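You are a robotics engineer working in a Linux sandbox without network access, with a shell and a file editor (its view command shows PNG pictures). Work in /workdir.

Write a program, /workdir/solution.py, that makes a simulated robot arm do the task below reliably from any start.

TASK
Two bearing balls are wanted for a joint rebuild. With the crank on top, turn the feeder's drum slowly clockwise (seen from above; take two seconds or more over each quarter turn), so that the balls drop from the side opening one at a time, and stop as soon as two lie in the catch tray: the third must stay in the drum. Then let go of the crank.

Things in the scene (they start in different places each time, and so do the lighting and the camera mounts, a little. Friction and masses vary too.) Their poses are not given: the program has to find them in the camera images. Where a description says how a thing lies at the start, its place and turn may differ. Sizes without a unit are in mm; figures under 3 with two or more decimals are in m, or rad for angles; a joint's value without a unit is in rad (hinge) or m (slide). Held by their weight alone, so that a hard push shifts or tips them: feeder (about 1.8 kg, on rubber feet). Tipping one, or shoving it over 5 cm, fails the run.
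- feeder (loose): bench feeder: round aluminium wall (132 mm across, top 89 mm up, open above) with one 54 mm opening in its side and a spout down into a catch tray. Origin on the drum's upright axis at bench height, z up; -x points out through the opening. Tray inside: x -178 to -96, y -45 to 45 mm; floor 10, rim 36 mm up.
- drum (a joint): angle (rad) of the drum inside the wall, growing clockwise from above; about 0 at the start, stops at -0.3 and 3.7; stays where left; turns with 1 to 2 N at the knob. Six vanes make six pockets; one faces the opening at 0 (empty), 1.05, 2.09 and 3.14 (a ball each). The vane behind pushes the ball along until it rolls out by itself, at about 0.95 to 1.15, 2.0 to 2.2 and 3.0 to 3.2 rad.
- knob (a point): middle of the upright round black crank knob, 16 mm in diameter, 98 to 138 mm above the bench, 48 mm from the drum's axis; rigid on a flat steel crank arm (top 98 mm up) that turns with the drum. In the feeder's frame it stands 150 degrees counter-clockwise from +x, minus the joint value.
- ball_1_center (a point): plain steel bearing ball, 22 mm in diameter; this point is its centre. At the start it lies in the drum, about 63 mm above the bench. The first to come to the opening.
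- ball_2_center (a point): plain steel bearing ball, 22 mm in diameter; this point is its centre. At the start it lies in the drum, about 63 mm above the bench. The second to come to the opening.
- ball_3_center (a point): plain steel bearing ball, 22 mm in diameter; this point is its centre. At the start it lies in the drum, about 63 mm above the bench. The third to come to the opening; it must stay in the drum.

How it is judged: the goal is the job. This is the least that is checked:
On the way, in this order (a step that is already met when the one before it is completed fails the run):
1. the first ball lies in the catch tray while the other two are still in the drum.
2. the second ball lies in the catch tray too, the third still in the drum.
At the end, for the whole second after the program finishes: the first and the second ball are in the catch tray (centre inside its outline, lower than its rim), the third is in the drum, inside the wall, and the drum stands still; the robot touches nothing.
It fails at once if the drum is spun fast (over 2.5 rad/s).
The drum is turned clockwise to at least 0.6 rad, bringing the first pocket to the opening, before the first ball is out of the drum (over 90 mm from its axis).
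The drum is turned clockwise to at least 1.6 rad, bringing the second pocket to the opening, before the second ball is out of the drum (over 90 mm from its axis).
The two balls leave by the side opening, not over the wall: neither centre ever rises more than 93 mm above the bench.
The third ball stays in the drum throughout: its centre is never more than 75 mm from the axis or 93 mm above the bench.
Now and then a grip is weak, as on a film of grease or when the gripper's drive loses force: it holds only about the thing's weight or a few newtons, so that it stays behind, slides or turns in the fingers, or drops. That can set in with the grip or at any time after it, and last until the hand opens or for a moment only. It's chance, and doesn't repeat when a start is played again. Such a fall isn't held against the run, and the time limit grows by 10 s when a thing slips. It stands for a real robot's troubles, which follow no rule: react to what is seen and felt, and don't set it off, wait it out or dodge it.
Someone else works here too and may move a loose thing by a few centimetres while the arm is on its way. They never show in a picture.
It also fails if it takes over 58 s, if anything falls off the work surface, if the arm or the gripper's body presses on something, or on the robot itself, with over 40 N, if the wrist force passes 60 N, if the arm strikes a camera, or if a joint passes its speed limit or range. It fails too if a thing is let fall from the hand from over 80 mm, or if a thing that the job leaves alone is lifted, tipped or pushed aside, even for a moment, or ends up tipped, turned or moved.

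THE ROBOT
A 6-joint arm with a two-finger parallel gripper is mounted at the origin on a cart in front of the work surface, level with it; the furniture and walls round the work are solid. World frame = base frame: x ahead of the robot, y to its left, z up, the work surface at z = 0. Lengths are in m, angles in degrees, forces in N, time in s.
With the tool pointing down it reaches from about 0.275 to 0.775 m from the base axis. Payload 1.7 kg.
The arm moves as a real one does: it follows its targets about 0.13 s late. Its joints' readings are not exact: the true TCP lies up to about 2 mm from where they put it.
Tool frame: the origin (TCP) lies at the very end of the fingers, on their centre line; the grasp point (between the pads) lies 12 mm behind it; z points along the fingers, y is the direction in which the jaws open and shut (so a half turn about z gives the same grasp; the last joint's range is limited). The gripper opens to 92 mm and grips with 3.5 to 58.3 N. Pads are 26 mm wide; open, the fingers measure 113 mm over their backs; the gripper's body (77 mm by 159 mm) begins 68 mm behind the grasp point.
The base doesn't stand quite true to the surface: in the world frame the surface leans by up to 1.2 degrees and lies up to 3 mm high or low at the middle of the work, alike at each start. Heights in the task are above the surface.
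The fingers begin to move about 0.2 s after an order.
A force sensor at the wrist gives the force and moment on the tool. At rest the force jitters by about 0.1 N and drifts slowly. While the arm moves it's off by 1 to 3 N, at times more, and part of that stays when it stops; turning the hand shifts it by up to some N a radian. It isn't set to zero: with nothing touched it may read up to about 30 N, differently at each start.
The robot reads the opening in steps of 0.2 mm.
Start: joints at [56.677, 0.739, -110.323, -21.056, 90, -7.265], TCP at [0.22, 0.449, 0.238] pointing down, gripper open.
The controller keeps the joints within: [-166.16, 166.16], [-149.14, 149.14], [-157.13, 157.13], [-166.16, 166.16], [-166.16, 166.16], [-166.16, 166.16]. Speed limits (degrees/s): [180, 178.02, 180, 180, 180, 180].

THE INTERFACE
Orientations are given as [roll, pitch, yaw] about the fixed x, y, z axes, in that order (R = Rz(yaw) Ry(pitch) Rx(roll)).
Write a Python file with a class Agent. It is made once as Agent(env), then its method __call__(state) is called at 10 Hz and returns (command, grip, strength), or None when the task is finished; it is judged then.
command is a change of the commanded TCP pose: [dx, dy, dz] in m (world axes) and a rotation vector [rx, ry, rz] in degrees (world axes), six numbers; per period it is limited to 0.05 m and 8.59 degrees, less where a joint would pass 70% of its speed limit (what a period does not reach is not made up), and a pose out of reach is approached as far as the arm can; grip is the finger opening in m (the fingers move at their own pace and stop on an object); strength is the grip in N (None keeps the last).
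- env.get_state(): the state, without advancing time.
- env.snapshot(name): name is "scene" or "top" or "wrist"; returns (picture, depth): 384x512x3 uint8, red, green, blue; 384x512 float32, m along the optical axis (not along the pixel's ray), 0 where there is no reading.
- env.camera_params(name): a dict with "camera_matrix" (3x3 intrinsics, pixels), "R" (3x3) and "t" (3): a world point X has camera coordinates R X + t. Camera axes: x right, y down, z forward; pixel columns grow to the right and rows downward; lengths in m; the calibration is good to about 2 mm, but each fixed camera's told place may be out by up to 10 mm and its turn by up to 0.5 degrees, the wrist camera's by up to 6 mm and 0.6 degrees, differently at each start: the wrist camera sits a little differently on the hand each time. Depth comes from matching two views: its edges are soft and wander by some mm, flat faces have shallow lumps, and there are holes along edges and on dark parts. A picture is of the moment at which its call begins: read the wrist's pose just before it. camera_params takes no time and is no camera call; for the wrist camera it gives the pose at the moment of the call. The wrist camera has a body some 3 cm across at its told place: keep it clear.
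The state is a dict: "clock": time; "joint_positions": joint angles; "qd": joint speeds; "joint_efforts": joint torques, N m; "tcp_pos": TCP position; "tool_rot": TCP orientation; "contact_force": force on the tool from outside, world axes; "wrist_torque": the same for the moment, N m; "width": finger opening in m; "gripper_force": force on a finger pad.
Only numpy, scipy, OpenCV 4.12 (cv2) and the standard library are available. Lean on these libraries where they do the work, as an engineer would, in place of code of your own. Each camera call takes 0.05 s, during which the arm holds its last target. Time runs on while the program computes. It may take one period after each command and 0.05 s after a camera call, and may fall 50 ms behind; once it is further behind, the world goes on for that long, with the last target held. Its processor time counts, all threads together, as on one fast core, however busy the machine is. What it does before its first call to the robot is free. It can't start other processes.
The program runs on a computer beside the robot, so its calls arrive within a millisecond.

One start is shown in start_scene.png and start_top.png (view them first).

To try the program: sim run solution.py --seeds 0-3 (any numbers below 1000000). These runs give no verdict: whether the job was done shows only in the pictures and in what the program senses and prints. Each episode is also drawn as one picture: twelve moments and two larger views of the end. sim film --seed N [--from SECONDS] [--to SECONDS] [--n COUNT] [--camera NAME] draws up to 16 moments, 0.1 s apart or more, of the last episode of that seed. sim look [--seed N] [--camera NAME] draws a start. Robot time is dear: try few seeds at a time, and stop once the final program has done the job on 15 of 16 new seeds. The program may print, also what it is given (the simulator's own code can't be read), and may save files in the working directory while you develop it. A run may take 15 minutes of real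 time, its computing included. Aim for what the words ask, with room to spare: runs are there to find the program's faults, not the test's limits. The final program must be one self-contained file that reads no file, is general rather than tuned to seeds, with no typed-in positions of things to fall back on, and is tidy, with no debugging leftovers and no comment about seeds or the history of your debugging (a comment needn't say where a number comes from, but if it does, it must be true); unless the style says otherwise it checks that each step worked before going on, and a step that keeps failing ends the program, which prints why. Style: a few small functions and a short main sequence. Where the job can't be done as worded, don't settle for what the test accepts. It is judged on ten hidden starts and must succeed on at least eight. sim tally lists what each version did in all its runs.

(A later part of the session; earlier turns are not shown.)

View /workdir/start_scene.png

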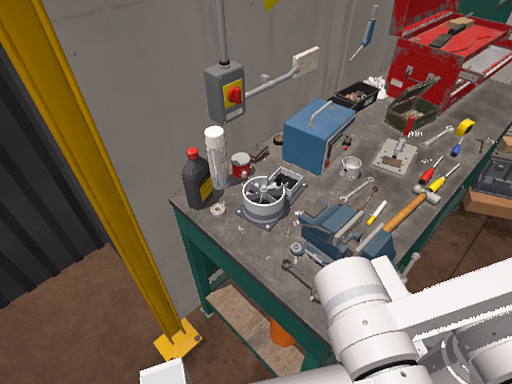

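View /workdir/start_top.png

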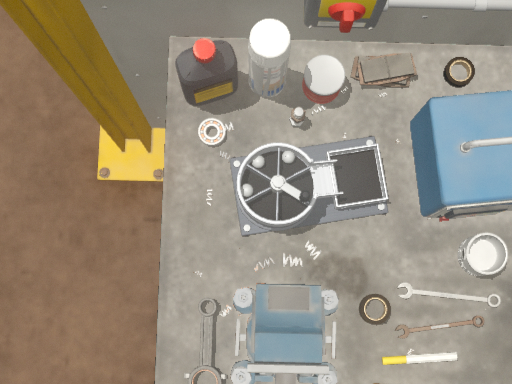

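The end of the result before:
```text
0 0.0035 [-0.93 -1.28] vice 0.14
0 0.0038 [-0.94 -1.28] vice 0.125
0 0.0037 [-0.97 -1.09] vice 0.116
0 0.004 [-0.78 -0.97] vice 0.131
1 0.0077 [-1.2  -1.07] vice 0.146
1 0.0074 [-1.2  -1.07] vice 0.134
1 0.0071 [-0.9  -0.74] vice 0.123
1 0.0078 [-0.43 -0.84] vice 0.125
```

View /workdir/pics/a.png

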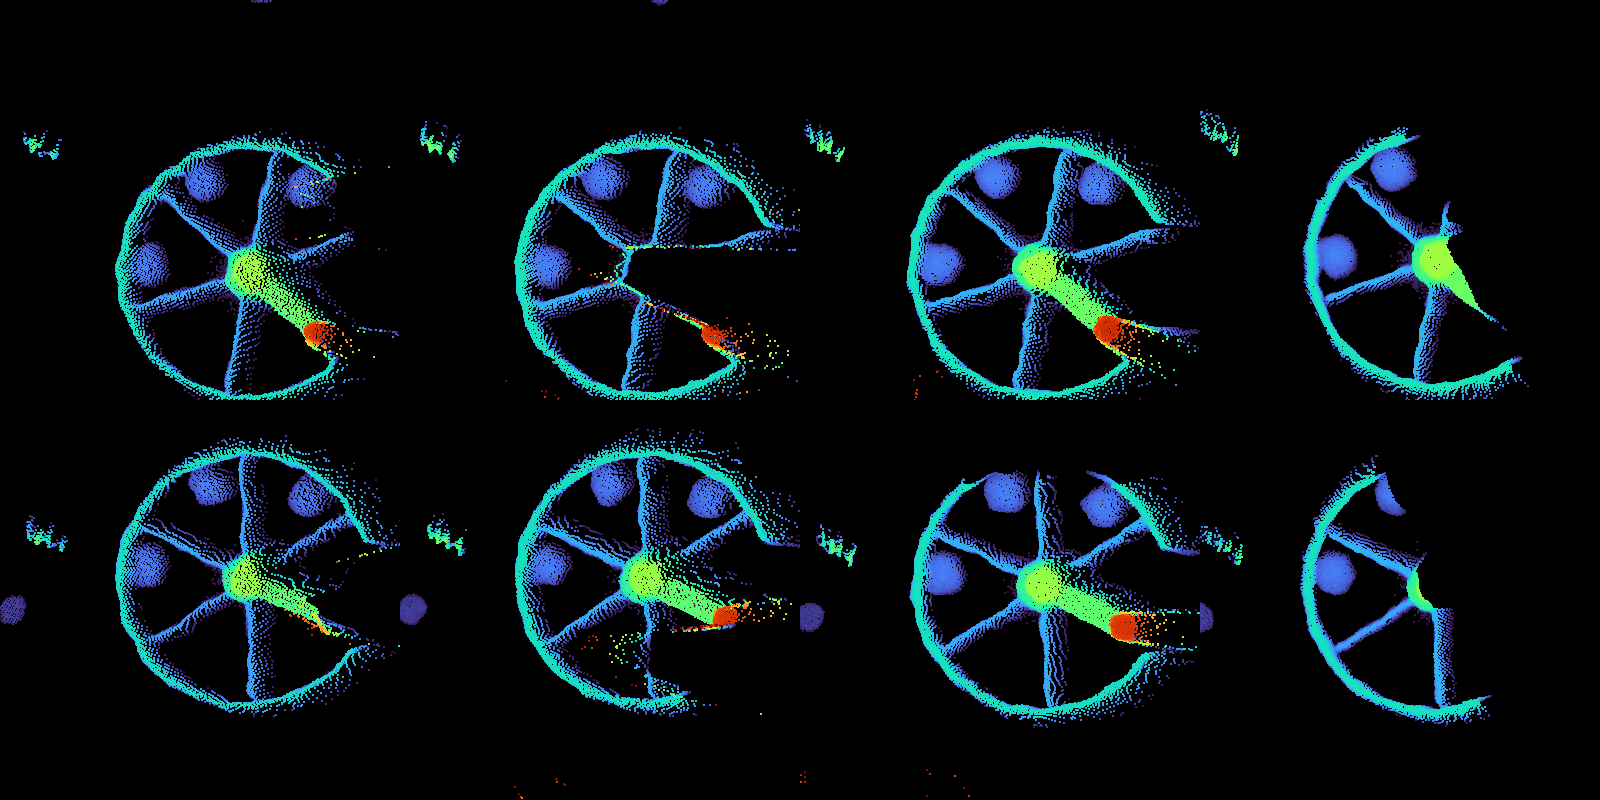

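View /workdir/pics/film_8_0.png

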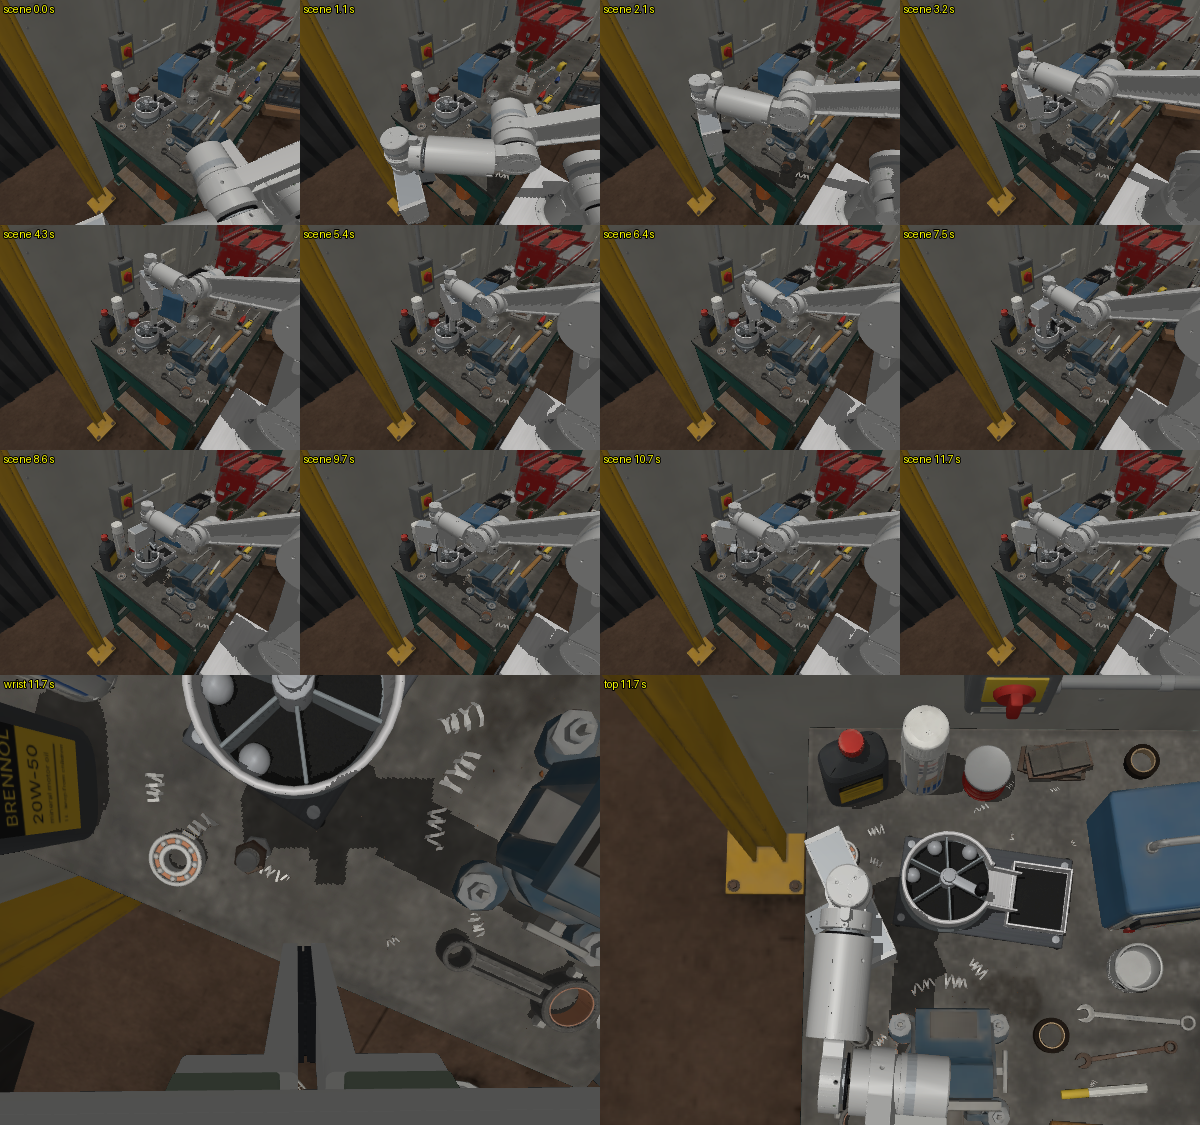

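```bash
cd /workdir; cat > solution.py <<'E'
"""Crank the feeder's drum clockwise until two bearing balls lie in the catch tray.

The top camera finds the feeder and counts the balls; the wrist camera measures the drum's
axis and the knob. The hand turns with the crank, its jaws along the knob's path, so that
a pad pushes the knob and the drive does not depend on friction.
Angles are in rad; a bearing is counter-clockwise from the world's x axis.
"""
from dataclasses import dataclass, field

import cv2
import numpy as np
from scipy import ndimage
from scipy.optimize import least_squares
from scipy.spatial.transform import Rotation

PERIOD = 0.1
TRIES = 4

# The feeder, in its own frame.
RIM_RADIUS, RIM_HEIGHT = 0.064, 0.089
KNOB_RADIUS, KNOB_WIDTH, KNOB_AT_ZERO = 0.048, 0.016, np.radians(150)
CRANK_HEIGHT, KNOB_HEIGHT = 0.098, 0.138
TRAY_X, TRAY_HALF, TRAY_HEIGHT = -0.137, np.array([0.041, 0.045]), 0.030
BALL_RADIUS = 0.011

# The hand.
TRAVEL_HEIGHT, HOVER_HEIGHT, GRIP_HEIGHT = 0.24, 0.18, 0.112
OPEN, AJAR = 0.092, 0.034
STRENGTH = 5.0                    # light, so the knob slides before the feeder does
MAX_FORCE = 12.0

# Drum angles and rates; a quarter turn in two seconds would be 0.79 rad/s.
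TURN_RATE, CREEP_RATE = 0.35, 0.2
WATCH_FROM = 1.8                  # shortly before the second ball rolls out
TURN_LIMIT = 2.6                  # well before the third does

PIXEL = 0.001                     # of the plan views


class StepFailed(Exception):
    """A step did not work; the message says why."""


@dataclass
class Feeder:
    """What is known of the feeder's pose."""
    axis: np.ndarray              # x, y of the drum's axis
    yaw: float                    # bearing of the feeder's +x
    turned: float = 0.0           # the drum's angle
    bench: float = 0.0            # z of the bench at the axis
    slope: np.ndarray = field(default_factory=lambda: np.zeros(2))
    camera_error: np.ndarray = field(default_factory=lambda: np.zeros(2))   # in the hand's frame

    def hand_pose(self, turned, height):
        """TCP position and yaw over the knob at a drum angle, the camera over the drum."""
        bearing = self.yaw + KNOB_AT_ZERO - turned
        crank = spin(bearing) @ [KNOB_RADIUS, 0]
        return np.r_[self.axis + crank, self.bench + self.slope @ crank + height], bearing - np.pi


def spin(angle):
    return np.array([[np.cos(angle), -np.sin(angle)], [np.sin(angle), np.cos(angle)]])


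def wrap(angle):
    return (angle + np.pi) % (2 * np.pi) - np.pi


# ---------------------------------------------------------------- top camera

def top_picture(env):
    """The top camera's grey picture and its projection matrix."""
    cam = env.camera_params("top")
    grey = cv2.cvtColor(env.snapshot("top")[0], cv2.COLOR_RGB2GRAY).astype(np.float32)
    return grey, cam["camera_matrix"] @ np.c_[cam["R"], cam["t"]]


def plan_view(picture, centre, yaw, z, half, pixel=PIXEL):
    """A square of the plane at height z, seen from straight above: x in columns, y in rows."""
    grey, projection = picture
    n = round(half / pixel)
    to_world = np.zeros((4, 3))
    to_world[:2, :2] = spin(yaw) * pixel
    to_world[:, 2] = [*(centre - to_world[:2, :2] @ [n, n]), z, 1]
    return cv2.warpPerspective(grey, projection @ to_world, (2 * n + 1, 2 * n + 1),
                               flags=cv2.INTER_LINEAR | cv2.WARP_INVERSE_MAP)


def grid(half, pixel):
    """x and y of each pixel of a square about the origin."""
    n = round(half / pixel)
    return np.meshgrid(*[np.arange(-n, n + 1) * pixel] * 2)


def best_match(view, pattern, pixel):
    """Correlation of the pattern where it fits best, and its offset from the view's middle."""
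    scores = cv2.matchTemplate(view, pattern.astype(np.float32), cv2.TM_CCOEFF_NORMED)
    _, score, _, place = cv2.minMaxLoc(scores)
    return score, (np.array(place) - (len(scores) - 1) / 2) * pixel


def find_tray(picture, axis, yaws, pixel=0.002):
    """The tray, a dark floor in a bright rim, beside the drum: (score, centre, feeder's yaw)."""
    x, y = grid(0.052, pixel)
    outside = np.maximum(abs(x) - TRAY_HALF[0], abs(y) - TRAY_HALF[1])
    pattern = 0.4 * (outside > 0) + np.exp(-((outside - 0.0015) / 0.003) ** 2)
    fits = []
    for yaw in yaws:
        centre = axis + spin(yaw) @ [TRAY_X, 0]
        view = plan_view(picture, centre, yaw, TRAY_HEIGHT, 0.082, pixel)
        score, shift = best_match(view, pattern, pixel)
        fits.append((score, centre + spin(yaw) @ shift, yaw))
    return max(fits, key=lambda fit: fit[0])


def find_feeder(env, pixel=0.003):
    """The feeder's rough pose: a bright ring round a dark floor, with the tray beside it."""
    picture = top_picture(env)
    radius = np.hypot(*grid(0.072, pixel))
    pattern = 0.3 * (radius > RIM_RADIUS) + np.exp(-((radius - RIM_RADIUS) / 0.004) ** 2)
    reach = np.array([0.5, 0.0])
    score, shift = best_match(plan_view(picture, reach, 0, RIM_HEIGHT, 0.42, pixel), pattern, pixel)
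    tray_score, _, yaw = find_tray(picture, reach + shift, np.radians(np.arange(-90, 270, 4)))
    if min(score, tray_score) < 0.35:
        raise StepFailed("the top camera does not show the feeder")
    return Feeder(reach + shift, yaw)


def look_at_tray(env, feeder, play):
    """The feeder's yaw, sought within play degrees, and the number of balls in its tray."""
    picture = top_picture(env)
    score, centre, yaw = find_tray(picture, feeder.axis,
                                   feeder.yaw + np.radians(np.arange(-play, play + 1)))
    if score < 0.35:
        raise StepFailed("the top camera does not show the tray")
    view = plan_view(picture, centre, yaw, TRAY_HEIGHT, 0.05)
    x, y = grid(0.05, PIXEL)
    inside = (abs(x) < TRAY_HALF[0]) & (abs(y) < TRAY_HALF[1])
    bright = inside & (view > 1.6 * np.median(view[inside]))
    room = ndimage.distance_transform_edt(bright) * PIXEL
    balls = 0
    while room.max() > 0.6 * BALL_RADIUS:
        ball = room.argmax()
        room[np.hypot(x - x.flat[ball], y - y.flat[ball]) < 1.5 * BALL_RADIUS] = 0
        balls += 1
    return yaw, balls


# ---------------------------------------------------------------- wrist camera

def wrist_cloud(env):
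    """The wrist camera's depth picture as world points."""
    cam = env.camera_params("wrist")
    depth = env.snapshot("wrist")[1]
    rows, cols = np.nonzero(depth)
    rays = np.c_[cols, rows, np.ones(len(rows))] @ np.linalg.inv(cam["camera_matrix"]).T
    return (rays * depth[rows, cols, None] - cam["t"]) @ cam["R"]


def fit_bench(xy, z):
    """Height at the origin and slope of the bench."""
    low = np.flatnonzero(abs(z) < 0.025)[::40]
    if len(low) < 100:
        raise StepFailed("the wrist camera does not show the bench")
    plane = least_squares(lambda p: p[0] + xy[low] @ p[1:] - z[low], [np.median(z[low]), 0, 0],
                          loss="cauchy", f_scale=0.001).x
    return plane[0], plane[1:]


def fit_rim(xy, pixel=0.002):
    """Centre of the wall's rim among points at its height."""
    edges = np.arange(-80.5, 81) * pixel
    seen = np.float32(np.histogram2d(xy[:, 1], xy[:, 0], [edges, edges])[0] > 0)
    _, rough = best_match(seen, abs(np.hypot(*grid(0.072, pixel)) - RIM_RADIUS) < 0.003, pixel)
    rim = xy[abs(np.linalg.norm(xy - rough, axis=1) - RIM_RADIUS) < 0.006]
    sectors = np.histogram(np.arctan2(*(rim - rough).T), 36, (-np.pi, np.pi))[0]
    if np.sum(sectors > 3) < 15:
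        raise StepFailed("the wrist camera does not show the drum's rim")
    return least_squares(lambda c: np.linalg.norm(rim - c[:2], axis=1) - c[2],
                         [*rough, RIM_RADIUS], loss="soft_l1", f_scale=0.001).x[:2]


def crank_bearing(xy):
    """Bearing of the crank among points at its height, given from the axis; None if hidden."""
    radius = np.linalg.norm(xy, axis=1)
    crank = xy[(radius > 0.022) & (radius < KNOB_RADIUS + KNOB_WIDTH / 2)]
    if len(crank) < 100:
        return None
    bearings = np.arctan2(crank[:, 1], crank[:, 0])
    rough = np.angle(np.exp(1j * bearings).sum())
    return rough + np.median(wrap(bearings - rough))


def look_at_drum(env, guess):
    """The axis, the bench's height and slope, and the crank's bearing, as the wrist sees them."""
    cloud = wrist_cloud(env)
    xy = cloud[:, :2] - guess
    bench, slope = fit_bench(xy, cloud[:, 2])
    height = cloud[:, 2] - bench - xy @ slope
    centre = fit_rim(xy[abs(height - RIM_HEIGHT) < 0.005])
    crank = xy[(height > CRANK_HEIGHT - 0.004) & (height < KNOB_HEIGHT + 0.005)]
    return guess + centre, bench + slope @ centre, slope, crank_bearing(crank - centre)


# ---------------------------------------------------------------- arm

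class Arm:
    """Keeps the commanded pose. Its generators yield one command a period."""

    def __init__(self, env):
        self.env = env
        self.state = env.get_state()
        self.position = np.array(self.state["tcp_pos"])
        self.rotation = Rotation.from_euler("xyz", self.state["tool_rot"], degrees=True)
        self.yaw = np.radians(self.state["tool_rot"][2])
        self.opening = OPEN

    def step(self, position, yaw):
        rotation = Rotation.from_euler("xyz", [np.pi, 0, yaw])
        turn = (rotation * self.rotation.inv()).as_rotvec(degrees=True)
        command = np.r_[position - self.position, turn]
        self.position, self.rotation, self.yaw = position, rotation, yaw
        self.state = yield command, self.opening, STRENGTH

    def wait(self, seconds):
        for _ in range(round(seconds / PERIOD)):
            yield from self.step(self.position, self.yaw)

    def check_force(self, at_rest):
        force = np.linalg.norm(self.state["contact_force"] - at_rest)
        if force > MAX_FORCE:
            raise StepFailed(f"the hand met a force of {force:.0f} N")

    def move(self, position, yaw, speed=0.25, guarded=False):
        """Go along a straight line, smoothly, and check the arrival."""
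        start, start_yaw, at_rest = self.position, self.yaw, self.state["contact_force"]
        seconds = max(np.linalg.norm(position - start) / speed, abs(yaw - start_yaw) / 0.9, 0.3)
        for phase in np.linspace(0, np.pi, int(seconds / PERIOD) + 2)[1:]:
            share = (1 - np.cos(phase)) / 2
            yield from self.step(start + share * (position - start),
                                 start_yaw + share * (yaw - start_yaw))
            if guarded:
                self.check_force(at_rest)
        yield from self.wait(0.4)
        if (np.linalg.norm(self.state["tcp_pos"] - position) > 0.005
                or abs(wrap(np.radians(self.state["tool_rot"][2]) - yaw)) > 0.05):
            raise StepFailed("the arm did not reach its target")

    def set_jaws(self, opening, speed):
        """Move the fingers at a speed of their opening, and let them settle."""
        steps = int(abs(opening - self.opening) / (speed * PERIOD)) + 1
        for self.opening in np.linspace(self.opening, opening, steps + 1)[1:]:
            yield from self.wait(PERIOD)
        yield from self.wait(0.4)

    def holds_knob(self):
        return abs(self.state["width"] - KNOB_WIDTH) < 0.004


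# ---------------------------------------------------------------- steps

def survey(arm, feeder):
    """Measure the drum from three turns of the hand.

    The wrist camera's mounting error turns with the hand and the axis does not, which
    tells the two apart; a poor fit means that the feeder was moved meanwhile.
    """
    terms, views = [], []
    for turned in (2.2, 1.1, 0.0):
        yield from arm.move(*feeder.hand_pose(turned, HOVER_HEIGHT))
        axis, bench, slope, _ = look_at_drum(arm.env, feeder.axis)
        if not views:
            feeder.axis = axis
            feeder.yaw, _ = look_at_tray(arm.env, feeder, play=25)
        terms.append(np.c_[np.eye(2), spin(arm.yaw)])
        views.append((axis, bench, slope))
    axes, benches, slopes = zip(*views)
    fit, misfit, _, _ = np.linalg.lstsq(np.vstack(terms), np.hstack(axes))
    if np.sqrt(misfit[0]) > 0.003:
        feeder.axis = axes[-1]
        raise StepFailed("the feeder moved while it was measured")
    feeder.axis, feeder.camera_error = fit[:2], fit[2:]
    feeder.bench, feeder.slope = np.mean(benches), np.mean(slopes, axis=0)


def check_in_place(arm, feeder):
    """Make sure that the feeder is where it was measured; returns the crank's bearing."""
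    axis, _, _, bearing = look_at_drum(arm.env, feeder.axis)
    axis -= spin(arm.yaw) @ feeder.camera_error
    if np.linalg.norm(axis - feeder.axis) > 0.004:
        feeder.axis = axis
        raise StepFailed("the feeder has been moved")
    return bearing


def grip_knob(arm, feeder):
    yield from arm.move(*feeder.hand_pose(feeder.turned, HOVER_HEIGHT))
    bearing = check_in_place(arm, feeder)
    if bearing is None:
        raise StepFailed("the wrist camera does not show the crank")
    feeder.turned += wrap(feeder.yaw + KNOB_AT_ZERO - bearing - feeder.turned)
    yield from arm.move(*feeder.hand_pose(feeder.turned, HOVER_HEIGHT))
    yield from arm.move(*feeder.hand_pose(feeder.turned, GRIP_HEIGHT), speed=0.06, guarded=True)
    check_in_place(arm, feeder)
    yield from arm.set_jaws(AJAR, speed=0.12)
    yield from arm.set_jaws(KNOB_WIDTH - 0.008, speed=0.03)
    if not arm.holds_knob():
        raise StepFailed("the knob is not between the fingers")


def turn_drum(arm, feeder):
    """Crank until the top camera shows two balls in the tray."""
    at_rest, rate = arm.state["contact_force"], 0.0
    while feeder.turned < TURN_LIMIT:
        watching = feeder.turned > WATCH_FROM
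        if watching and look_at_tray(arm.env, feeder, play=1)[1] >= 2:
            return
        rate = min(rate + 0.1, CREEP_RATE if watching else TURN_RATE)
        feeder.turned += rate * PERIOD
        yield from arm.step(*feeder.hand_pose(feeder.turned, GRIP_HEIGHT))
        arm.check_force(at_rest)
        if not arm.holds_knob():
            raise StepFailed("the knob slipped in the fingers")


def let_go(arm, feeder):
    """Come to rest, open the hand and rise clear of the knob."""
    if arm.opening < OPEN:
        yield from arm.wait(0.3)
        yield from arm.set_jaws(OPEN, speed=0.12)
    yield from arm.move(np.r_[arm.position[:2], feeder.bench + HOVER_HEIGHT], arm.yaw, speed=0.1)


def dispense(arm):
    """The main sequence."""
    feeder = find_feeder(arm.env)
    yield from arm.move(*feeder.hand_pose(2.2, TRAVEL_HEIGHT))
    for _ in range(TRIES):
        try:
            yield from survey(arm, feeder)
            yield from grip_knob(arm, feeder)
            yield from turn_drum(arm, feeder)
            break
        except StepFailed as failure:
            print(f"Setback: {failure}.")
        finally:
            yield from let_go(arm, feeder)
    else:
        raise StepFailed(f"no success in {TRIES} tries")
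    _, balls = look_at_tray(arm.env, feeder, play=1)
    if balls != 2:
        raise StepFailed(f"the tray shows {balls} balls at a drum angle of {feeder.turned:.2f} rad")
    print(f"Done: two balls in the tray, the drum at {feeder.turned:.2f} rad.")


class Agent:
    def __init__(self, env):
        self.steps = dispense(Arm(env))
        self.started = False

    def __call__(self, state):
        try:
            command = self.steps.send(state if self.started else None)
        except StopIteration:
            return None
        except StepFailed as failure:
            print(f"Giving up: {failure}.")
            return None
        self.started = True
        return command
E
cat > t1.py <<'E'
import pickle,glob,time,numpy as np, solution as S
class Env:
    def __init__(s,d): s.d=d
    def camera_params(s,n): return s.d[n][0]
    def snapshot(s,n): return s.d[n][1:]
bm=S.best_match; log=[]
def b(*a):
    r=bm(*a); log.append(r[0]); return r
S.best_match=b
for i in range(6):
    e=Env(pickle.load(open(f'data/s{i}.pkl','rb'))); t=time.process_time(); log.clear()
    f=S.find_feeder(e); print(f.axis.round(4),np.degrees(f.yaw),round(log[0],2),round(max(log[1:]),2),np.sort(log[1:])[-20].round(2),round(time.process_time()-t,3),end=' ')
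    y,n=S.look_at_tray(e,f,25);print(np.degrees(y),n)
for fn in sorted(glob.glob('data/w*.pkl')):
    L=pickle.load(open(fn,'rb')); f=S.find_feeder(Env(L[0])); print(f)
    for d in L[1:]:
        t=time.process_time()
        try: print(S.look_at_drum(Env(d),f.axis),round(time.process_time()-t,3),S.look_at_tray(Env(d),f,25))
        except S.StepFailed as x: print(x)
E
python3 t1.py
```

```text
[ 0.602 -0.051] 106.0 0.62 0.8 0.31 0.049 107.0 0
[ 0.656 -0.111] 82.0 0.6 0.8 0.3 0.046 81.0 0
[ 0.602 -0.102] 86.0 0.61 0.81 0.28 0.045 86.0 0
[ 0.59  -0.003] 86.0 0.6 0.77 0.3 0.046 85.0 0
[ 0.596 -0.123] 94.0 0.57 0.79 0.31 0.046 93.0 0
[ 0.656 -0.09 ] 86.0 0.58 0.79 0.39 0.045 85.0 0
Feeder(axis=array([ 0.602, -0.102]), yaw=np.float64(1.5009831567151235), turned=0.0, bench=0.0, slope=array([0., 0.]), camera_error=array([0., 0.]))
(array([ 0.60437068, -0.11360888]), np.float64(0.00424862087760889), array([-0.01665435, -0.0223312 ]), np.float64(-2.313819509623554)) 0.071 (np.float64(1.5009831567151235), 0)
(array([ 0.60509997, -0.11284015]), np.float64(0.004485264353624137), array([-0.01653883, -0.02260823]), np.float64(-2.3807802461459966)) 0.077 (np.float64(1.5009831567151235), 0)
(array([ 0.60578475, -0.10932142]), np.float64(0.004269215480422254), array([-0.01704174, -0.01894007]), np.float64(-2.307969133908802)) 0.063 (np.float64(1.5009831567151235), 0)
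(array([ 0.61015727, -0.10811617]), np.float64(0.004416261142243768), array([-0.01344359, -0.01695346]), np.float64(-2.4386958289223)) 0.063 (np.float64(1.5009831567151235), 0)
Feeder(axis=array([ 0.656, -0.111]), yaw=np.float64(1.4311699866353502), turned=0.0, bench=0.0, slope=array([0., 0.]), camera_error=array([0., 0.]))
(array([ 0.6505652 , -0.11279602]), np.float64(0.0075088505984822074), array([-0.02093915, -0.01859328]), np.float64(-2.0971784765661052)) 0.049 (np.float64(1.413716694115407), 0)
(array([ 0.65095426, -0.11212649]), np.float64(0.007165087622293693), array([-0.02119229, -0.01852855]), np.float64(-2.0534471624981174)) 0.05 (np.float64(1.413716694115407), 0)
(array([ 0.64739851, -0.11073352]), np.float64(0.00701107336674557), array([-0.01587473, -0.01269358]), np.float64(-2.062903423272355)) 0.06 (np.float64(1.413716694115407), 0)
(array([ 0.6466612 , -0.10591971]), np.float64(0.0077970814775060225), array([-0.00748059, -0.01441788]), None) 0.049 (np.float64(1.413716694115407), 0)
```

```bash
cd /workdir; cat > hook.txt <<'E'

import pickle as _pk, time as _t
_A=Agent; _LOG=[]; _SN=[]
class _Env:
    def __init__(s,e): s.e=e
    def get_state(s): return s.e.get_state()
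    def camera_params(s,n): return s.e.camera_params(n)
    def snapshot(s,n):
        c=s.e.camera_params(n); t=s.e.get_state()['clock']; r=s.e.snapshot(n); _SN.append((t,n,c,r)); return r
def _trace(name,fmt):
    f=globals()[name]
    def g(*a,**k):
        r=f(*a,**k); print(' ',round(_E.get_state()['clock'],2),name,fmt(a,r)); return r
    globals()[name]=g
_trace('look_at_drum',lambda a,r:(r[0].round(4).tolist(),round(float(r[1]),4),None if r[3] is None else round(float(r[3]),3)))
_trace('check_in_place',lambda a,r:(a[1].axis.round(4).tolist(),a[1].camera_error.round(4).tolist(),round(float(a[1].turned),3)))
_trace('look_at_tray',lambda a,r:(round(float(np.degrees(r[0])),1),r[1],round(float(a[1].turned),2)))
class Agent(_A):
    def __init__(s,env):
        global _E
        _E=env; super().__init__(_Env(env)); s.id=None
    def __call__(s,st):
        r=super().__call__(st); _LOG.append((st,r))
        if r is None:
            name='data/r%d.pkl'%(int(_t.time()*1000)%10**8); _pk.dump((_LOG,_SN),open(name,'wb')); print(name)
        return r
E
cat solution.py hook.txt > dbg.py; sim run dbg.py --seeds 0-1
```

```text
seed 0: ran (25.1 s)
  peaks (forces smoothed over 0.04 s; joint_speed as a share of its limit): {'wrist_N': 11.28, 'joint_speed': 0.44}
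  printed:
      3.9 look_at_drum ([0.648, -0.107], 0.0079, -2.023)
      3.95 look_at_tray (82.0, 0, 0.0)
      5.7 look_at_drum ([0.6473, -0.1112], 0.0075, -2.024)
      7.45 look_at_drum ([0.6508, -0.1135], 0.0073, -2.039)
      8.2 look_at_drum ([0.6508, -0.1138], 0.0075, -2.032)
      8.2 check_in_place ([0.651, -0.1095], [-0.0033, -0.0023], 0.0)
      10.55 look_at_drum ([0.6524, -0.1134], 0.0071, -2.041)
      10.55 check_in_place ([0.651, -0.1095], [-0.0033, -0.0023], -0.202)
      18.7 look_at_tray (82.0, 1, 1.82)
      18.85 look_at_tray (82.0, 1, 1.84)
      19.0 look_at_tray (82.0, 1, 1.86)
      19.15 look_at_tray (82.0, 1, 1.88)
      19.3 look_at_tray (82.0, 1, 1.9)
      19.45 look_at_tray (82.0, 1, 1.92)
      19.6 look_at_tray (82.0, 1, 1.94)
      19.75 look_at_tray (82.0, 1, 1.96)
      19.9 look_at_tray (82.0, 1, 1.98)
      20.05 look_at_tray (82.0, 1, 2.0)
      20.2 look_at_tray (82.0, 1, 2.02)
      20.35 look_at_tray (82.0, 1, 2.04)
      20.5 look_at_tray (82.0, 1, 2.06)
      20.65 look_at_tray (82.0, 1, 2.08)
      20.8 look_at_tray (82.0, 1, 2.1)
      20.95 look_at_tray (82.0, 1, 2.12)
      21.1 look_at_tray (82.0, 1, 2.14)
      21.25 look_at_tray (82.0, 2, 2.16)
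      23.8 look_at_tray (82.0, 2, 2.16)
    Done: two balls in the tray, the drum at 2.16 rad.
    data/r13325278.pkl
seed 1: ran (22.8 s)
  peaks (forces smoothed over 0.04 s; joint_speed as a share of its limit): {'wrist_N': 9.94, 'joint_speed': 0.45}
  printed:
      3.8 look_at_drum ([0.61, -0.1089], 0.0044, -2.292)
      3.85 look_at_tray (87.0, 0, 0.0)
      5.6 look_at_drum ([0.6057, -0.1094], 0.004, -2.278)
      7.35 look_at_drum ([0.6046, -0.1132], 0.0039, -2.299)
      8.1 look_at_drum ([0.6045, -0.1134], 0.0039, -2.304)
      8.1 check_in_place ([0.6083, -0.1124], [-0.0028, 0.0028], 0.0)
      10.45 look_at_drum ([0.6049, -0.1122], 0.0042, -2.291)
      10.45 check_in_place ([0.6083, -0.1124], [-0.0028, 0.0028], 0.158)
      17.6 look_at_tray (87.0, 1, 1.83)
      17.75 look_at_tray (87.0, 1, 1.85)
      17.9 look_at_tray (87.0, 1, 1.87)
      18.05 look_at_tray (87.0, 1, 1.89)
      18.2 look_at_tray (87.0, 1, 1.91)
      18.35 look_at_tray (87.0, 1, 1.93)
      18.5 look_at_tray (87.0, 1, 1.95)
      18.65 look_at_tray (87.0, 1, 1.97)
      18.8 look_at_tray (87.0, 1, 1.99)
      18.95 look_at_tray (87.0, 2, 2.01)
      21.5 look_at_tray (87.0, 2, 2.01)
    Done: two balls in the tray, the drum at 2.01 rad.
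    data/r13321009.pkl
seed 0 drawn, picture: /workdir/pics/film_10_0.png
seed 1 drawn, picture: /workdir/pics/film_10_1.png
2 run
```

```bash
cd /workdir; cat > p.py <<'E'
import pickle,sys,numpy as np,cv2
for f in sys.argv[1:]:
    L,SN=pickle.load(open(f,'rb')); print(f)
    f0=[s for s,r in L if r and r[1]<.09][0]['contact_force']
    for s,r in L:
        if s['width']<.06:
            y=np.radians(s['tool_rot'][2]);F=s['contact_force']-f0
            print('%.2f yaw %.1f z %.4f w %.1f gf %.1f  Frad %.1f Ftan %.1f Fz %.1f'%(s['clock'],s['tool_rot'][2],s['tcp_pos'][2],s['width']*1e3,s['gripper_force'],F[0]*np.cos(y)+F[1]*np.sin(y),-F[0]*np.sin(y)+F[1]*np.cos(y),F[2]))
E
python3 p.py data/r13325278.pkl data/r13321009.pkl | awk 'NR%2==1'
```

View /workdir/pics/film_10_1.png

```text
data/r13325278.pkl
11.15 yaw 63.6 z 0.1211 w 48.0 gf 0.0  Frad -0.1 Ftan 0.0 Fz -0.2
11.35 yaw 63.6 z 0.1211 w 34.3 gf 0.0  Frad -0.1 Ftan 0.0 Fz -0.1
11.55 yaw 63.6 z 0.1211 w 34.0 gf 0.0  Frad 0.1 Ftan -0.1 Fz 0.0
11.75 yaw 63.6 z 0.1211 w 31.4 gf 0.0  Frad -0.2 Ftan -0.1 Fz -0.0
11.95 yaw 63.6 z 0.1211 w 25.8 gf 0.0  Frad -0.1 Ftan -0.0 Fz -0.2
12.15 yaw 63.6 z 0.1207 w 19.9 gf 0.0  Frad -0.1 Ftan -0.0 Fz -0.1
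12.35 yaw 63.6 z 0.1207 w 15.8 gf 5.0  Frad -0.2 Ftan 0.4 Fz 0.4
12.55 yaw 63.6 z 0.1207 w 15.8 gf 5.0  Frad -0.3 Ftan 0.5 Fz 0.5
12.75 yaw 63.6 z 0.1207 w 15.8 gf 5.0  Frad -0.3 Ftan 0.6 Fz 0.5
12.95 yaw 63.1 z 0.1207 w 15.8 gf 5.0  Frad -0.6 Ftan 0.8 Fz 4.8
13.15 yaw 60.4 z 0.1205 w 15.8 gf 5.0  Frad 2.4 Ftan -0.7 Fz 8.0
13.35 yaw 56.5 z 0.1204 w 15.8 gf 5.0  Frad 5.9 Ftan -1.0 Fz 7.0
13.55 yaw 52.5 z 0.1204 w 15.8 gf 5.0  Frad 9.8 Ftan -0.9 Fz 5.5
13.75 yaw 48.4 z 0.1204 w 15.8 gf 5.0  Frad 9.3 Ftan -1.0 Fz 5.3
13.95 yaw 44.4 z 0.1204 w 15.8 gf 5.0  Frad 8.4 Ftan -0.7 Fz 5.1
14.15 yaw 40.4 z 0.1203 w 15.8 gf 5.0  Frad 8.2 Ftan -0.8 Fz 4.6
14.35 yaw 36.3 z 0.1203 w 15.8 gf 5.0  Frad 7.4 Ftan -1.3 Fz 4.7
14.55 yaw 32.3 z 0.1203 w 15.8 gf 5.0  Frad 6.9 Ftan -1.2 Fz 4.5
14.75 yaw 28.3 z 0.1202 w 15.8 gf 5.0  Frad 5.9 Ftan -1.2 Fz 4.7
14.95 yaw 24.2 z 0.1202 w 15.8 gf 5.0  Frad 4.8 Ftan -1.1 Fz 4.8
15.15 yaw 20.2 z 0.1201 w 15.8 gf 5.0  Frad 3.2 Ftan -0.6 Fz 5.5
15.35 yaw 16.2 z 0.1201 w 15.8 gf 5.0  Frad 2.0 Ftan -1.2 Fz 6.3
15.55 yaw 12.2 z 0.1200 w 15.8 gf 5.0  Frad 0.1 Ftan -1.4 Fz 6.8
15.75 yaw 8.1 z 0.1199 w 15.8 gf 5.0  Frad -0.7 Ftan -1.5 Fz 7.8
15.95 yaw 4.1 z 0.1198 w 15.8 gf 5.1  Frad -2.5 Ftan -1.6 Fz 8.6
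16.15 yaw 0.1 z 0.1197 w 15.8 gf 5.1  Frad -3.7 Ftan -2.7 Fz 8.8
16.35 yaw -4.0 z 0.1194 w 15.8 gf 5.1  Frad -4.7 Ftan -3.3 Fz 9.4
16.55 yaw -8.0 z 0.1191 w 15.8 gf 5.1  Frad -5.2 Ftan -3.0 Fz 9.2
16.75 yaw -12.0 z 0.1189 w 15.8 gf 5.1  Frad -5.9 Ftan -3.2 Fz 8.5
16.95 yaw -16.0 z 0.1188 w 15.8 gf 5.1  Frad -6.5 Ftan -3.9 Fz 7.0
17.15 yaw -20.0 z 0.1188 w 15.8 gf 5.0  Frad -3.2 Ftan -3.1 Fz 4.3
17.35 yaw -24.0 z 0.1188 w 15.8 gf 5.0  Frad 3.1 Ftan -2.3 Fz -2.4
17.55 yaw -28.0 z 0.1187 w 15.8 gf 5.0  Frad -2.9 Ftan -2.7 Fz 1.0
17.75 yaw -32.0 z 0.1186 w 15.8 gf 5.0  Frad -6.3 Ftan -3.7 Fz 3.7
17.95 yaw -36.0 z 0.1185 w 15.8 gf 5.0  Frad -7.4 Ftan -3.0 Fz 4.4
18.15 yaw -40.0 z 0.1184 w 15.8 gf 5.0  Frad -7.2 Ftan -3.7 Fz 3.9
18.35 yaw -44.0 z 0.1183 w 15.8 gf 5.0  Frad -7.3 Ftan -3.6 Fz 4.4
18.55 yaw -47.9 z 0.1181 w 15.8 gf 5.0  Frad -7.1 Ftan -3.4 Fz 3.9
18.80 yaw -52.2 z 0.1180 w 15.8 gf 5.0  Frad -7.2 Ftan -3.0 Fz 3.3
19.10 yaw -54.7 z 0.1180 w 15.8 gf 5.0  Frad -7.1 Ftan -3.0 Fz 3.5
19.40 yaw -56.9 z 0.1179 w 15.8 gf 5.0  Frad -7.0 Ftan -3.3 Fz 2.9
19.70 yaw -59.2 z 0.1179 w 15.8 gf 5.0  Frad -7.0 Ftan -2.8 Fz 2.8
20.00 yaw -61.5 z 0.1178 w 15.8 gf 5.0  Frad -7.2 Ftan -2.7 Fz 2.9
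20.30 yaw -63.8 z 0.1178 w 15.8 gf 5.0  Frad -7.1 Ftan -2.8 Fz 2.9
20.60 yaw -66.1 z 0.1178 w 15.8 gf 5.0  Frad -7.1 Ftan -2.4 Fz 2.7
20.90 yaw -68.4 z 0.1177 w 15.8 gf 5.0  Frad -7.1 Ftan -2.7 Fz 2.3
21.20 yaw -70.6 z 0.1177 w 15.8 gf 5.0  Frad -6.9 Ftan -2.6 Fz 2.4
21.45 yaw -71.8 z 0.1177 w 15.8 gf 5.0  Frad -6.8 Ftan -2.1 Fz 2.0
21.65 yaw -71.8 z 0.1177 w 15.8 gf 5.0  Frad -6.8 Ftan -2.0 Fz 1.9
21.85 yaw -71.8 z 0.1184 w 19.4 gf 0.0  Frad 2.0 Ftan -0.1 Fz 0.1
22.05 yaw -71.8 z 0.1194 w 41.6 gf 0.0  Frad 2.0 Ftan -0.5 Fz -0.1
data/r13321009.pkl
11.05 yaw 48.0 z 0.1179 w 48.0 gf 0.0  Frad -0.1 Ftan -0.0 Fz -0.0
11.25 yaw 48.0 z 0.1179 w 34.3 gf 0.0  Frad -0.1 Ftan -0.1 Fz 0.1
11.45 yaw 48.0 z 0.1179 w 34.0 gf 0.0  Frad -0.1 Ftan -0.2 Fz 0.0
11.65 yaw 48.0 z 0.1176 w 31.4 gf 0.0  Frad -0.2 Ftan -0.1 Fz -0.1
11.85 yaw 48.0 z 0.1175 w 25.8 gf 0.0  Frad -0.2 Ftan -0.2 Fz 0.1
12.05 yaw 48.0 z 0.1175 w 19.9 gf 0.0  Frad -0.3 Ftan -0.0 Fz 0.0
12.25 yaw 48.0 z 0.1175 w 15.8 gf 5.0  Frad -0.2 Ftan -0.4 Fz -0.3
12.45 yaw 48.0 z 0.1175 w 15.8 gf 5.0  Frad -0.3 Ftan -0.4 Fz -0.2
12.65 yaw 48.0 z 0.1175 w 15.8 gf 5.0  Frad -0.2 Ftan -0.3 Fz -0.2
12.85 yaw 47.4 z 0.1175 w 15.8 gf 5.0  Frad -0.9 Ftan -0.3 Fz 3.7
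13.05 yaw 44.8 z 0.1172 w 15.8 gf 5.0  Frad -2.1 Ftan -0.8 Fz 8.6
13.25 yaw 40.9 z 0.1172 w 15.8 gf 5.0  Frad -1.7 Ftan -1.1 Fz 8.3
13.45 yaw 36.9 z 0.1172 w 15.8 gf 5.0  Frad -3.1 Ftan -1.3 Fz 8.5
13.65 yaw 32.9 z 0.1171 w 15.8 gf 5.0  Frad -2.8 Ftan -1.3 Fz 8.3
13.85 yaw 28.9 z 0.1170 w 15.8 gf 5.0  Frad -3.4 Ftan -1.1 Fz 8.2
14.05 yaw 24.9 z 0.1170 w 15.8 gf 5.0  Frad -3.9 Ftan -1.5 Fz 9.0
14.25 yaw 20.9 z 0.1169 w 15.8 gf 5.0  Frad -4.3 Ftan -1.6 Fz 9.3
14.45 yaw 16.8 z 0.1167 w 15.8 gf 5.0  Frad -4.7 Ftan -1.1 Fz 8.5
14.65 yaw 12.8 z 0.1166 w 15.8 gf 5.0  Frad -4.7 Ftan -1.9 Fz 8.9
14.85 yaw 8.8 z 0.1164 w 15.8 gf 5.0  Frad -4.7 Ftan -1.6 Fz 9.2
15.05 yaw 4.8 z 0.1163 w 15.8 gf 5.0  Frad -4.7 Ftan -1.6 Fz 8.5
15.25 yaw 0.8 z 0.1161 w 15.8 gf 5.0  Frad -4.8 Ftan -1.8 Fz 8.0
15.45 yaw -3.2 z 0.1160 w 15.8 gf 5.0  Frad -5.1 Ftan -2.0 Fz 8.6
15.65 yaw -7.2 z 0.1158 w 16.0 gf 5.0  Frad -5.2 Ftan -1.8 Fz 8.2
15.85 yaw -11.2 z 0.1157 w 16.0 gf 5.0  Frad -5.2 Ftan -1.9 Fz 8.5
16.05 yaw -15.2 z 0.1157 w 16.0 gf 5.0  Frad -2.3 Ftan -2.0 Fz 5.4
16.25 yaw -19.2 z 0.1157 w 16.0 gf 5.0  Frad 6.0 Ftan -1.2 Fz -1.3
16.45 yaw -23.2 z 0.1157 w 16.0 gf 5.0  Frad 4.6 Ftan -0.9 Fz -3.5
16.65 yaw -27.2 z 0.1157 w 16.0 gf 5.0  Frad 1.7 Ftan -1.3 Fz -2.1
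16.85 yaw -31.2 z 0.1156 w 16.0 gf 5.0  Frad 0.4 Ftan -1.3 Fz -1.5
17.05 yaw -35.2 z 0.1155 w 16.0 gf 5.0  Frad -0.8 Ftan -1.4 Fz -0.4
17.25 yaw -39.2 z 0.1154 w 16.0 gf 5.0  Frad -1.7 Ftan -1.5 Fz -0.0
17.45 yaw -43.2 z 0.1154 w 16.0 gf 5.0  Frad -2.6 Ftan -1.5 Fz 1.2
17.70 yaw -47.5 z 0.1153 w 16.0 gf 5.0  Frad -4.3 Ftan -1.4 Fz 1.1
18.00 yaw -50.0 z 0.1153 w 16.0 gf 5.0  Frad -6.8 Ftan -2.0 Fz 1.3
18.30 yaw -52.3 z 0.1152 w 16.0 gf 5.0  Frad -6.6 Ftan -1.8 Fz 0.9
18.60 yaw -54.5 z 0.1152 w 16.0 gf 5.0  Frad -6.9 Ftan -2.2 Fz 1.0
18.90 yaw -56.8 z 0.1152 w 16.0 gf 5.0  Frad -6.6 Ftan -2.2 Fz 1.3
19.15 yaw -57.9 z 0.1152 w 16.0 gf 5.0  Frad -6.3 Ftan -2.1 Fz 0.7
19.35 yaw -58.0 z 0.1152 w 16.0 gf 5.0  Frad -6.5 Ftan -2.0 Fz 0.8
19.55 yaw -58.0 z 0.1158 w 19.4 gf 0.0  Frad -0.7 Ftan -0.9 Fz -0.2
19.75 yaw -58.0 z 0.1163 w 41.6 gf 0.0  Frad -0.9 Ftan -0.8 Fz -0.1
```

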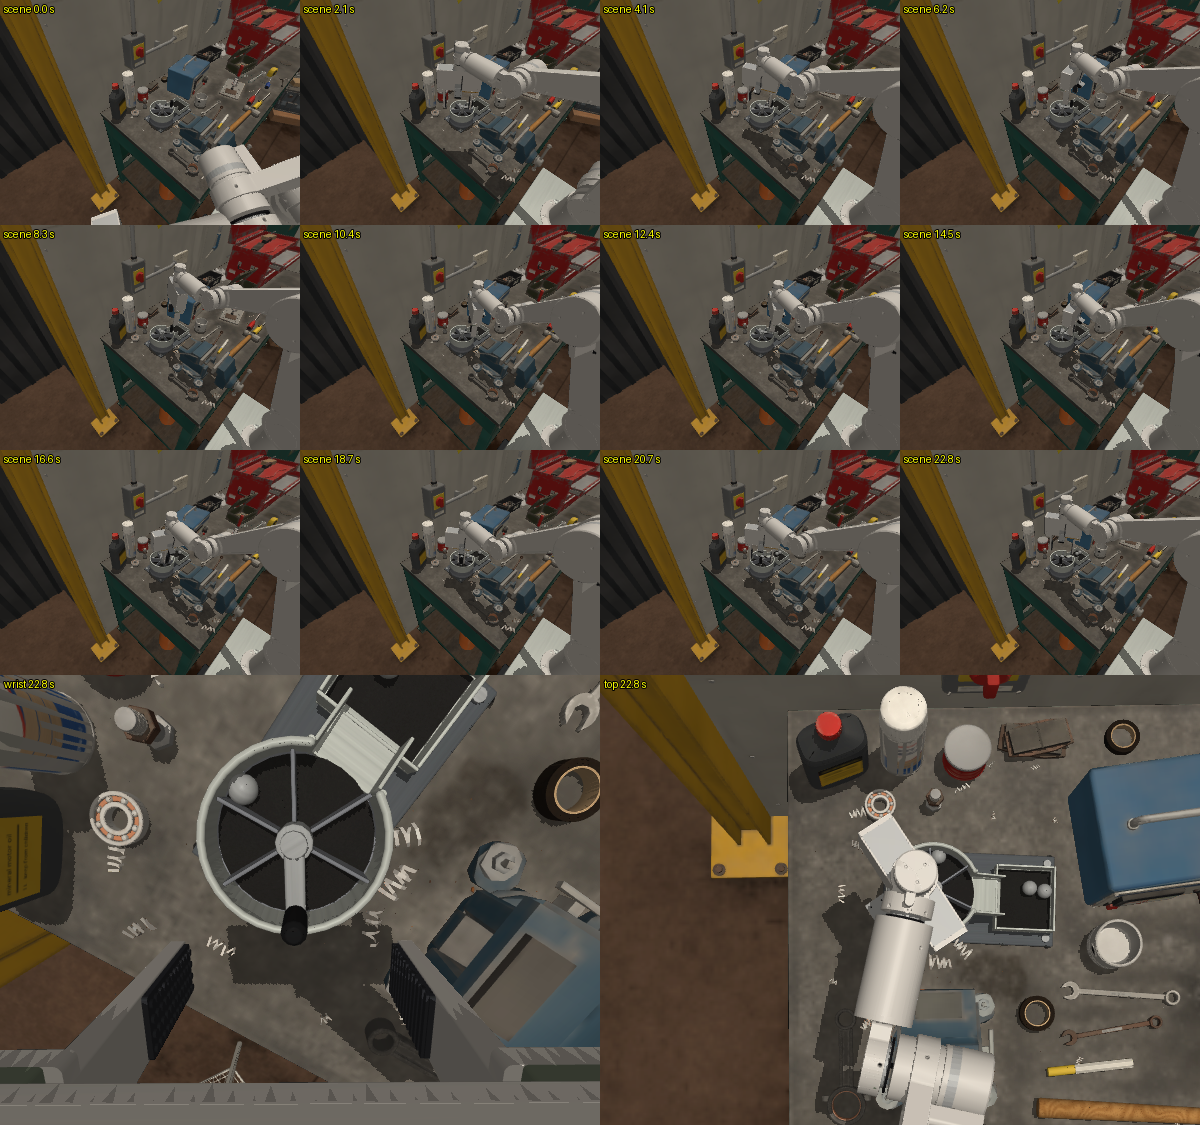

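```bash
cd /workdir; python3 - <<'E'
s=open('solution.py').read()
def rep(a,b):
    global s
    assert s.count(a)==1,a
    s=s.replace(a,b)
rep("""OPEN, AJAR = 0.092, 0.034
STRENGTH = 5.0                    # light, so the knob slides before the feeder does
MAX_FORCE = 12.0
""","""OPEN = 0.044
STRENGTH = 4.5                    # light, so that the knob slides before the feeder does
MAX_FORCE = 14.0
GIVE, MAX_GIVE = 4e-5, 0.004      # m per N and period, and m in all, that the hand yields
FORCE_NOISE = 1.5
""")
rep("self.state = yield command, self.opening, STRENGTH","yield command, self.opening, STRENGTH")
rep('''    def check_force(self, at_rest):
        force = np.linalg.norm(self.state["contact_force"] - at_rest)
        if force > MAX_FORCE:
            raise StepFailed(f"the hand met a force of {force:.0f} N")
''','''    def checked_force(self, at_rest):
        """The force since the reading at rest, in the hand's level frame; it must be small."""
        force = self.state["contact_force"] - at_rest
        if np.linalg.norm(force) > MAX_FORCE:
            raise StepFailed(f"the hand met a force of {np.linalg.norm(force):.0f} N")
        return np.r_[spin(-self.yaw) @ force[:2], force[2]]
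''')
rep("                self.check_force(at_rest)","                self.checked_force(at_rest)")
rep("""    yield from arm.set_jaws(AJAR, speed=0.12)
""","")
a=s.index("def turn_drum"); 
s=s[:a]+'''def turn_drum(arm, feeder):
    """Crank until the top camera shows two balls in the tray.

    The hand yields along the crank and upright, so as not to load the loose feeder.
    """
    at_rest, rate, give = arm.state["contact_force"], 0.0, np.zeros(3)
    while feeder.turned < TURN_LIMIT:
        watching = feeder.turned > WATCH_FROM
        if watching and look_at_tray(arm.env, feeder, play=1)[1] >= 2:
            return
        rate = min(rate + 0.05, CREEP_RATE if watching else TURN_RATE)
        feeder.turned += rate * PERIOD
        position, yaw = feeder.hand_pose(feeder.turned, GRIP_HEIGHT)
        yield from arm.step(position + np.r_[spin(yaw) @ give[:2], give[2]], yaw)
        if not arm.holds_knob():
            raise StepFailed("the knob slipped in the fingers")
        load = arm.checked_force(at_rest) * [1, 0, 1]
        load -= np.clip(load, -FORCE_NOISE, FORCE_NOISE)
        give = np.clip(give + GIVE * load, -MAX_GIVE, MAX_GIVE)


def let_go(arm, feeder):
    """Come to rest, open the hand and rise clear of the knob."""
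    if arm.opening < OPEN:
        yield from arm.wait(0.3)
        yield from arm.set_jaws(OPEN, speed=0.06)
    yield from arm.move(np.r_[arm.position[:2], feeder.bench + HOVER_HEIGHT], arm.yaw, speed=0.08)


def check_tray(env, feeder):
    _, balls = look_at_tray(env, feeder, play=1)
    if balls != 2:
        raise StepFailed(f"the tray shows {balls} balls with the drum at {feeder.turned:.2f} rad")


def dispense(arm):
    """The main sequence."""
    feeder = find_feeder(arm.env)
    yield from arm.move(*feeder.hand_pose(SURVEY_ANGLES[0], TRAVEL_HEIGHT))
    for _ in range(TRIES):
        try:
            yield from survey(arm, feeder)
            yield from grip_knob(arm, feeder)
            yield from turn_drum(arm, feeder)
            yield from let_go(arm, feeder)
            check_tray(arm.env, feeder)
            print(f"Done: two balls in the tray, the drum at {feeder.turned:.2f} rad.")
            return
        except StepFailed as failure:
            print(f"Setback: {failure}.")
            yield from let_go(arm, feeder)
        if feeder.turned >= TURN_LIMIT:
            raise StepFailed("turning further could let the third ball out")
    raise StepFailed(f"no success in {TRIES} tries")


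class Agent:
    def __init__(self, env):
        self.arm = Arm(env)
        self.steps = dispense(self.arm)

    def __call__(self, state):
        self.arm.state = state
        try:
            return next(self.steps, None)
        except StepFailed as failure:
            print(f"Giving up: {failure}.")
            return None
'''
rep("for turned in (2.2, 1.1, 0.0):","for turned in SURVEY_ANGLES:")
rep("WATCH_FROM = 1.8 ","SURVEY_ANGLES = (2.2, 1.1, 0.0)   # the knob's way, backwards\nWATCH_FROM = 1.8 ")
open('solution.py','w').write(s)
E
python3 - <<'E'
s=open('/workdir/hook.txt').read()
s=s.replace("_trace('look_at_tray',lambda a,r:(round(float(np.degrees(r[0])),1),r[1],round(float(a[1].turned),2)))",
"""_C=[];_lt=look_at_tray
def look_at_tray(e,f,play):
    r=_lt(e,f,play); _C.append(r[1]); return r""")
s=s.replace("print(name)","print(name,''.join(map(str,_C)))").replace("_trace('look_at_drum'","#_trace('look_at_drum'")
open('/workdir/hook.txt','w').write(s)
E
cat solution.py hook.txt > dbg.py; sim run dbg.py --seeds 0,2,3,4
```

```text
seed 0: ran (24.8 s)
  peaks (forces smoothed over 0.04 s; joint_speed as a share of its limit): {'wrist_N': 10.19, 'joint_speed': 0.43}
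  printed:
      8.2 check_in_place ([0.651, -0.1095], [-0.0033, -0.0023], 0.0)
      10.55 check_in_place ([0.651, -0.1095], [-0.0033, -0.0023], -0.203)
    Done: two balls in the tray, the drum at 2.17 rad.
    data/r13425567.pkl 01111111111111111122
seed 2: ran (23.5 s)
  peaks (forces smoothed over 0.04 s; joint_speed as a share of its limit): {'wrist_N': 9.37, 'joint_speed': 0.44}
  printed:
      8.1 check_in_place ([0.5808, -0.0046], [-0.0045, -0.0031], 0.0)
      10.45 check_in_place ([0.5808, -0.0046], [-0.0045, -0.0031], 0.091)
    Done: two balls in the tray, the drum at 2.11 rad.
    data/r13432520.pkl 011111111111111122
seed 3: ran (23.5 s)
  peaks (forces smoothed over 0.04 s; joint_speed as a share of its limit): {'wrist_N': 8.85, 'joint_speed': 0.44}
  printed:
      7.9 check_in_place ([0.6002, -0.0432], [0.0002, -0.0012], 0.0)
      10.25 check_in_place ([0.6002, -0.0432], [0.0002, -0.0012], 0.017)
    Done: two balls in the tray, the drum at 2.10 rad.
    data/r13423486.pkl 011111111111111122
seed 4: ran (23.35 s)
  peaks (forces smoothed over 0.04 s; joint_speed as a share of its limit): {'wrist_N': 9.46, 'joint_speed': 0.43}
  printed:
      8.1 check_in_place ([0.663, -0.0924], [0.0008, -0.0013], 0.0)
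      10.45 check_in_place ([0.663, -0.0924], [0.0008, -0.0013], 0.113)
    Done: two balls in the tray, the drum at 2.11 rad.
    data/r13426021.pkl 01111111111111122
seed 0 drawn, picture: /workdir/pics/film_14_0.png
seed 2 drawn, picture: /workdir/pics/film_14_2.png
seed 3 drawn, picture: /workdir/pics/film_14_3.png
seed 4 drawn, picture: /workdir/pics/film_14_4.png
4 run
```

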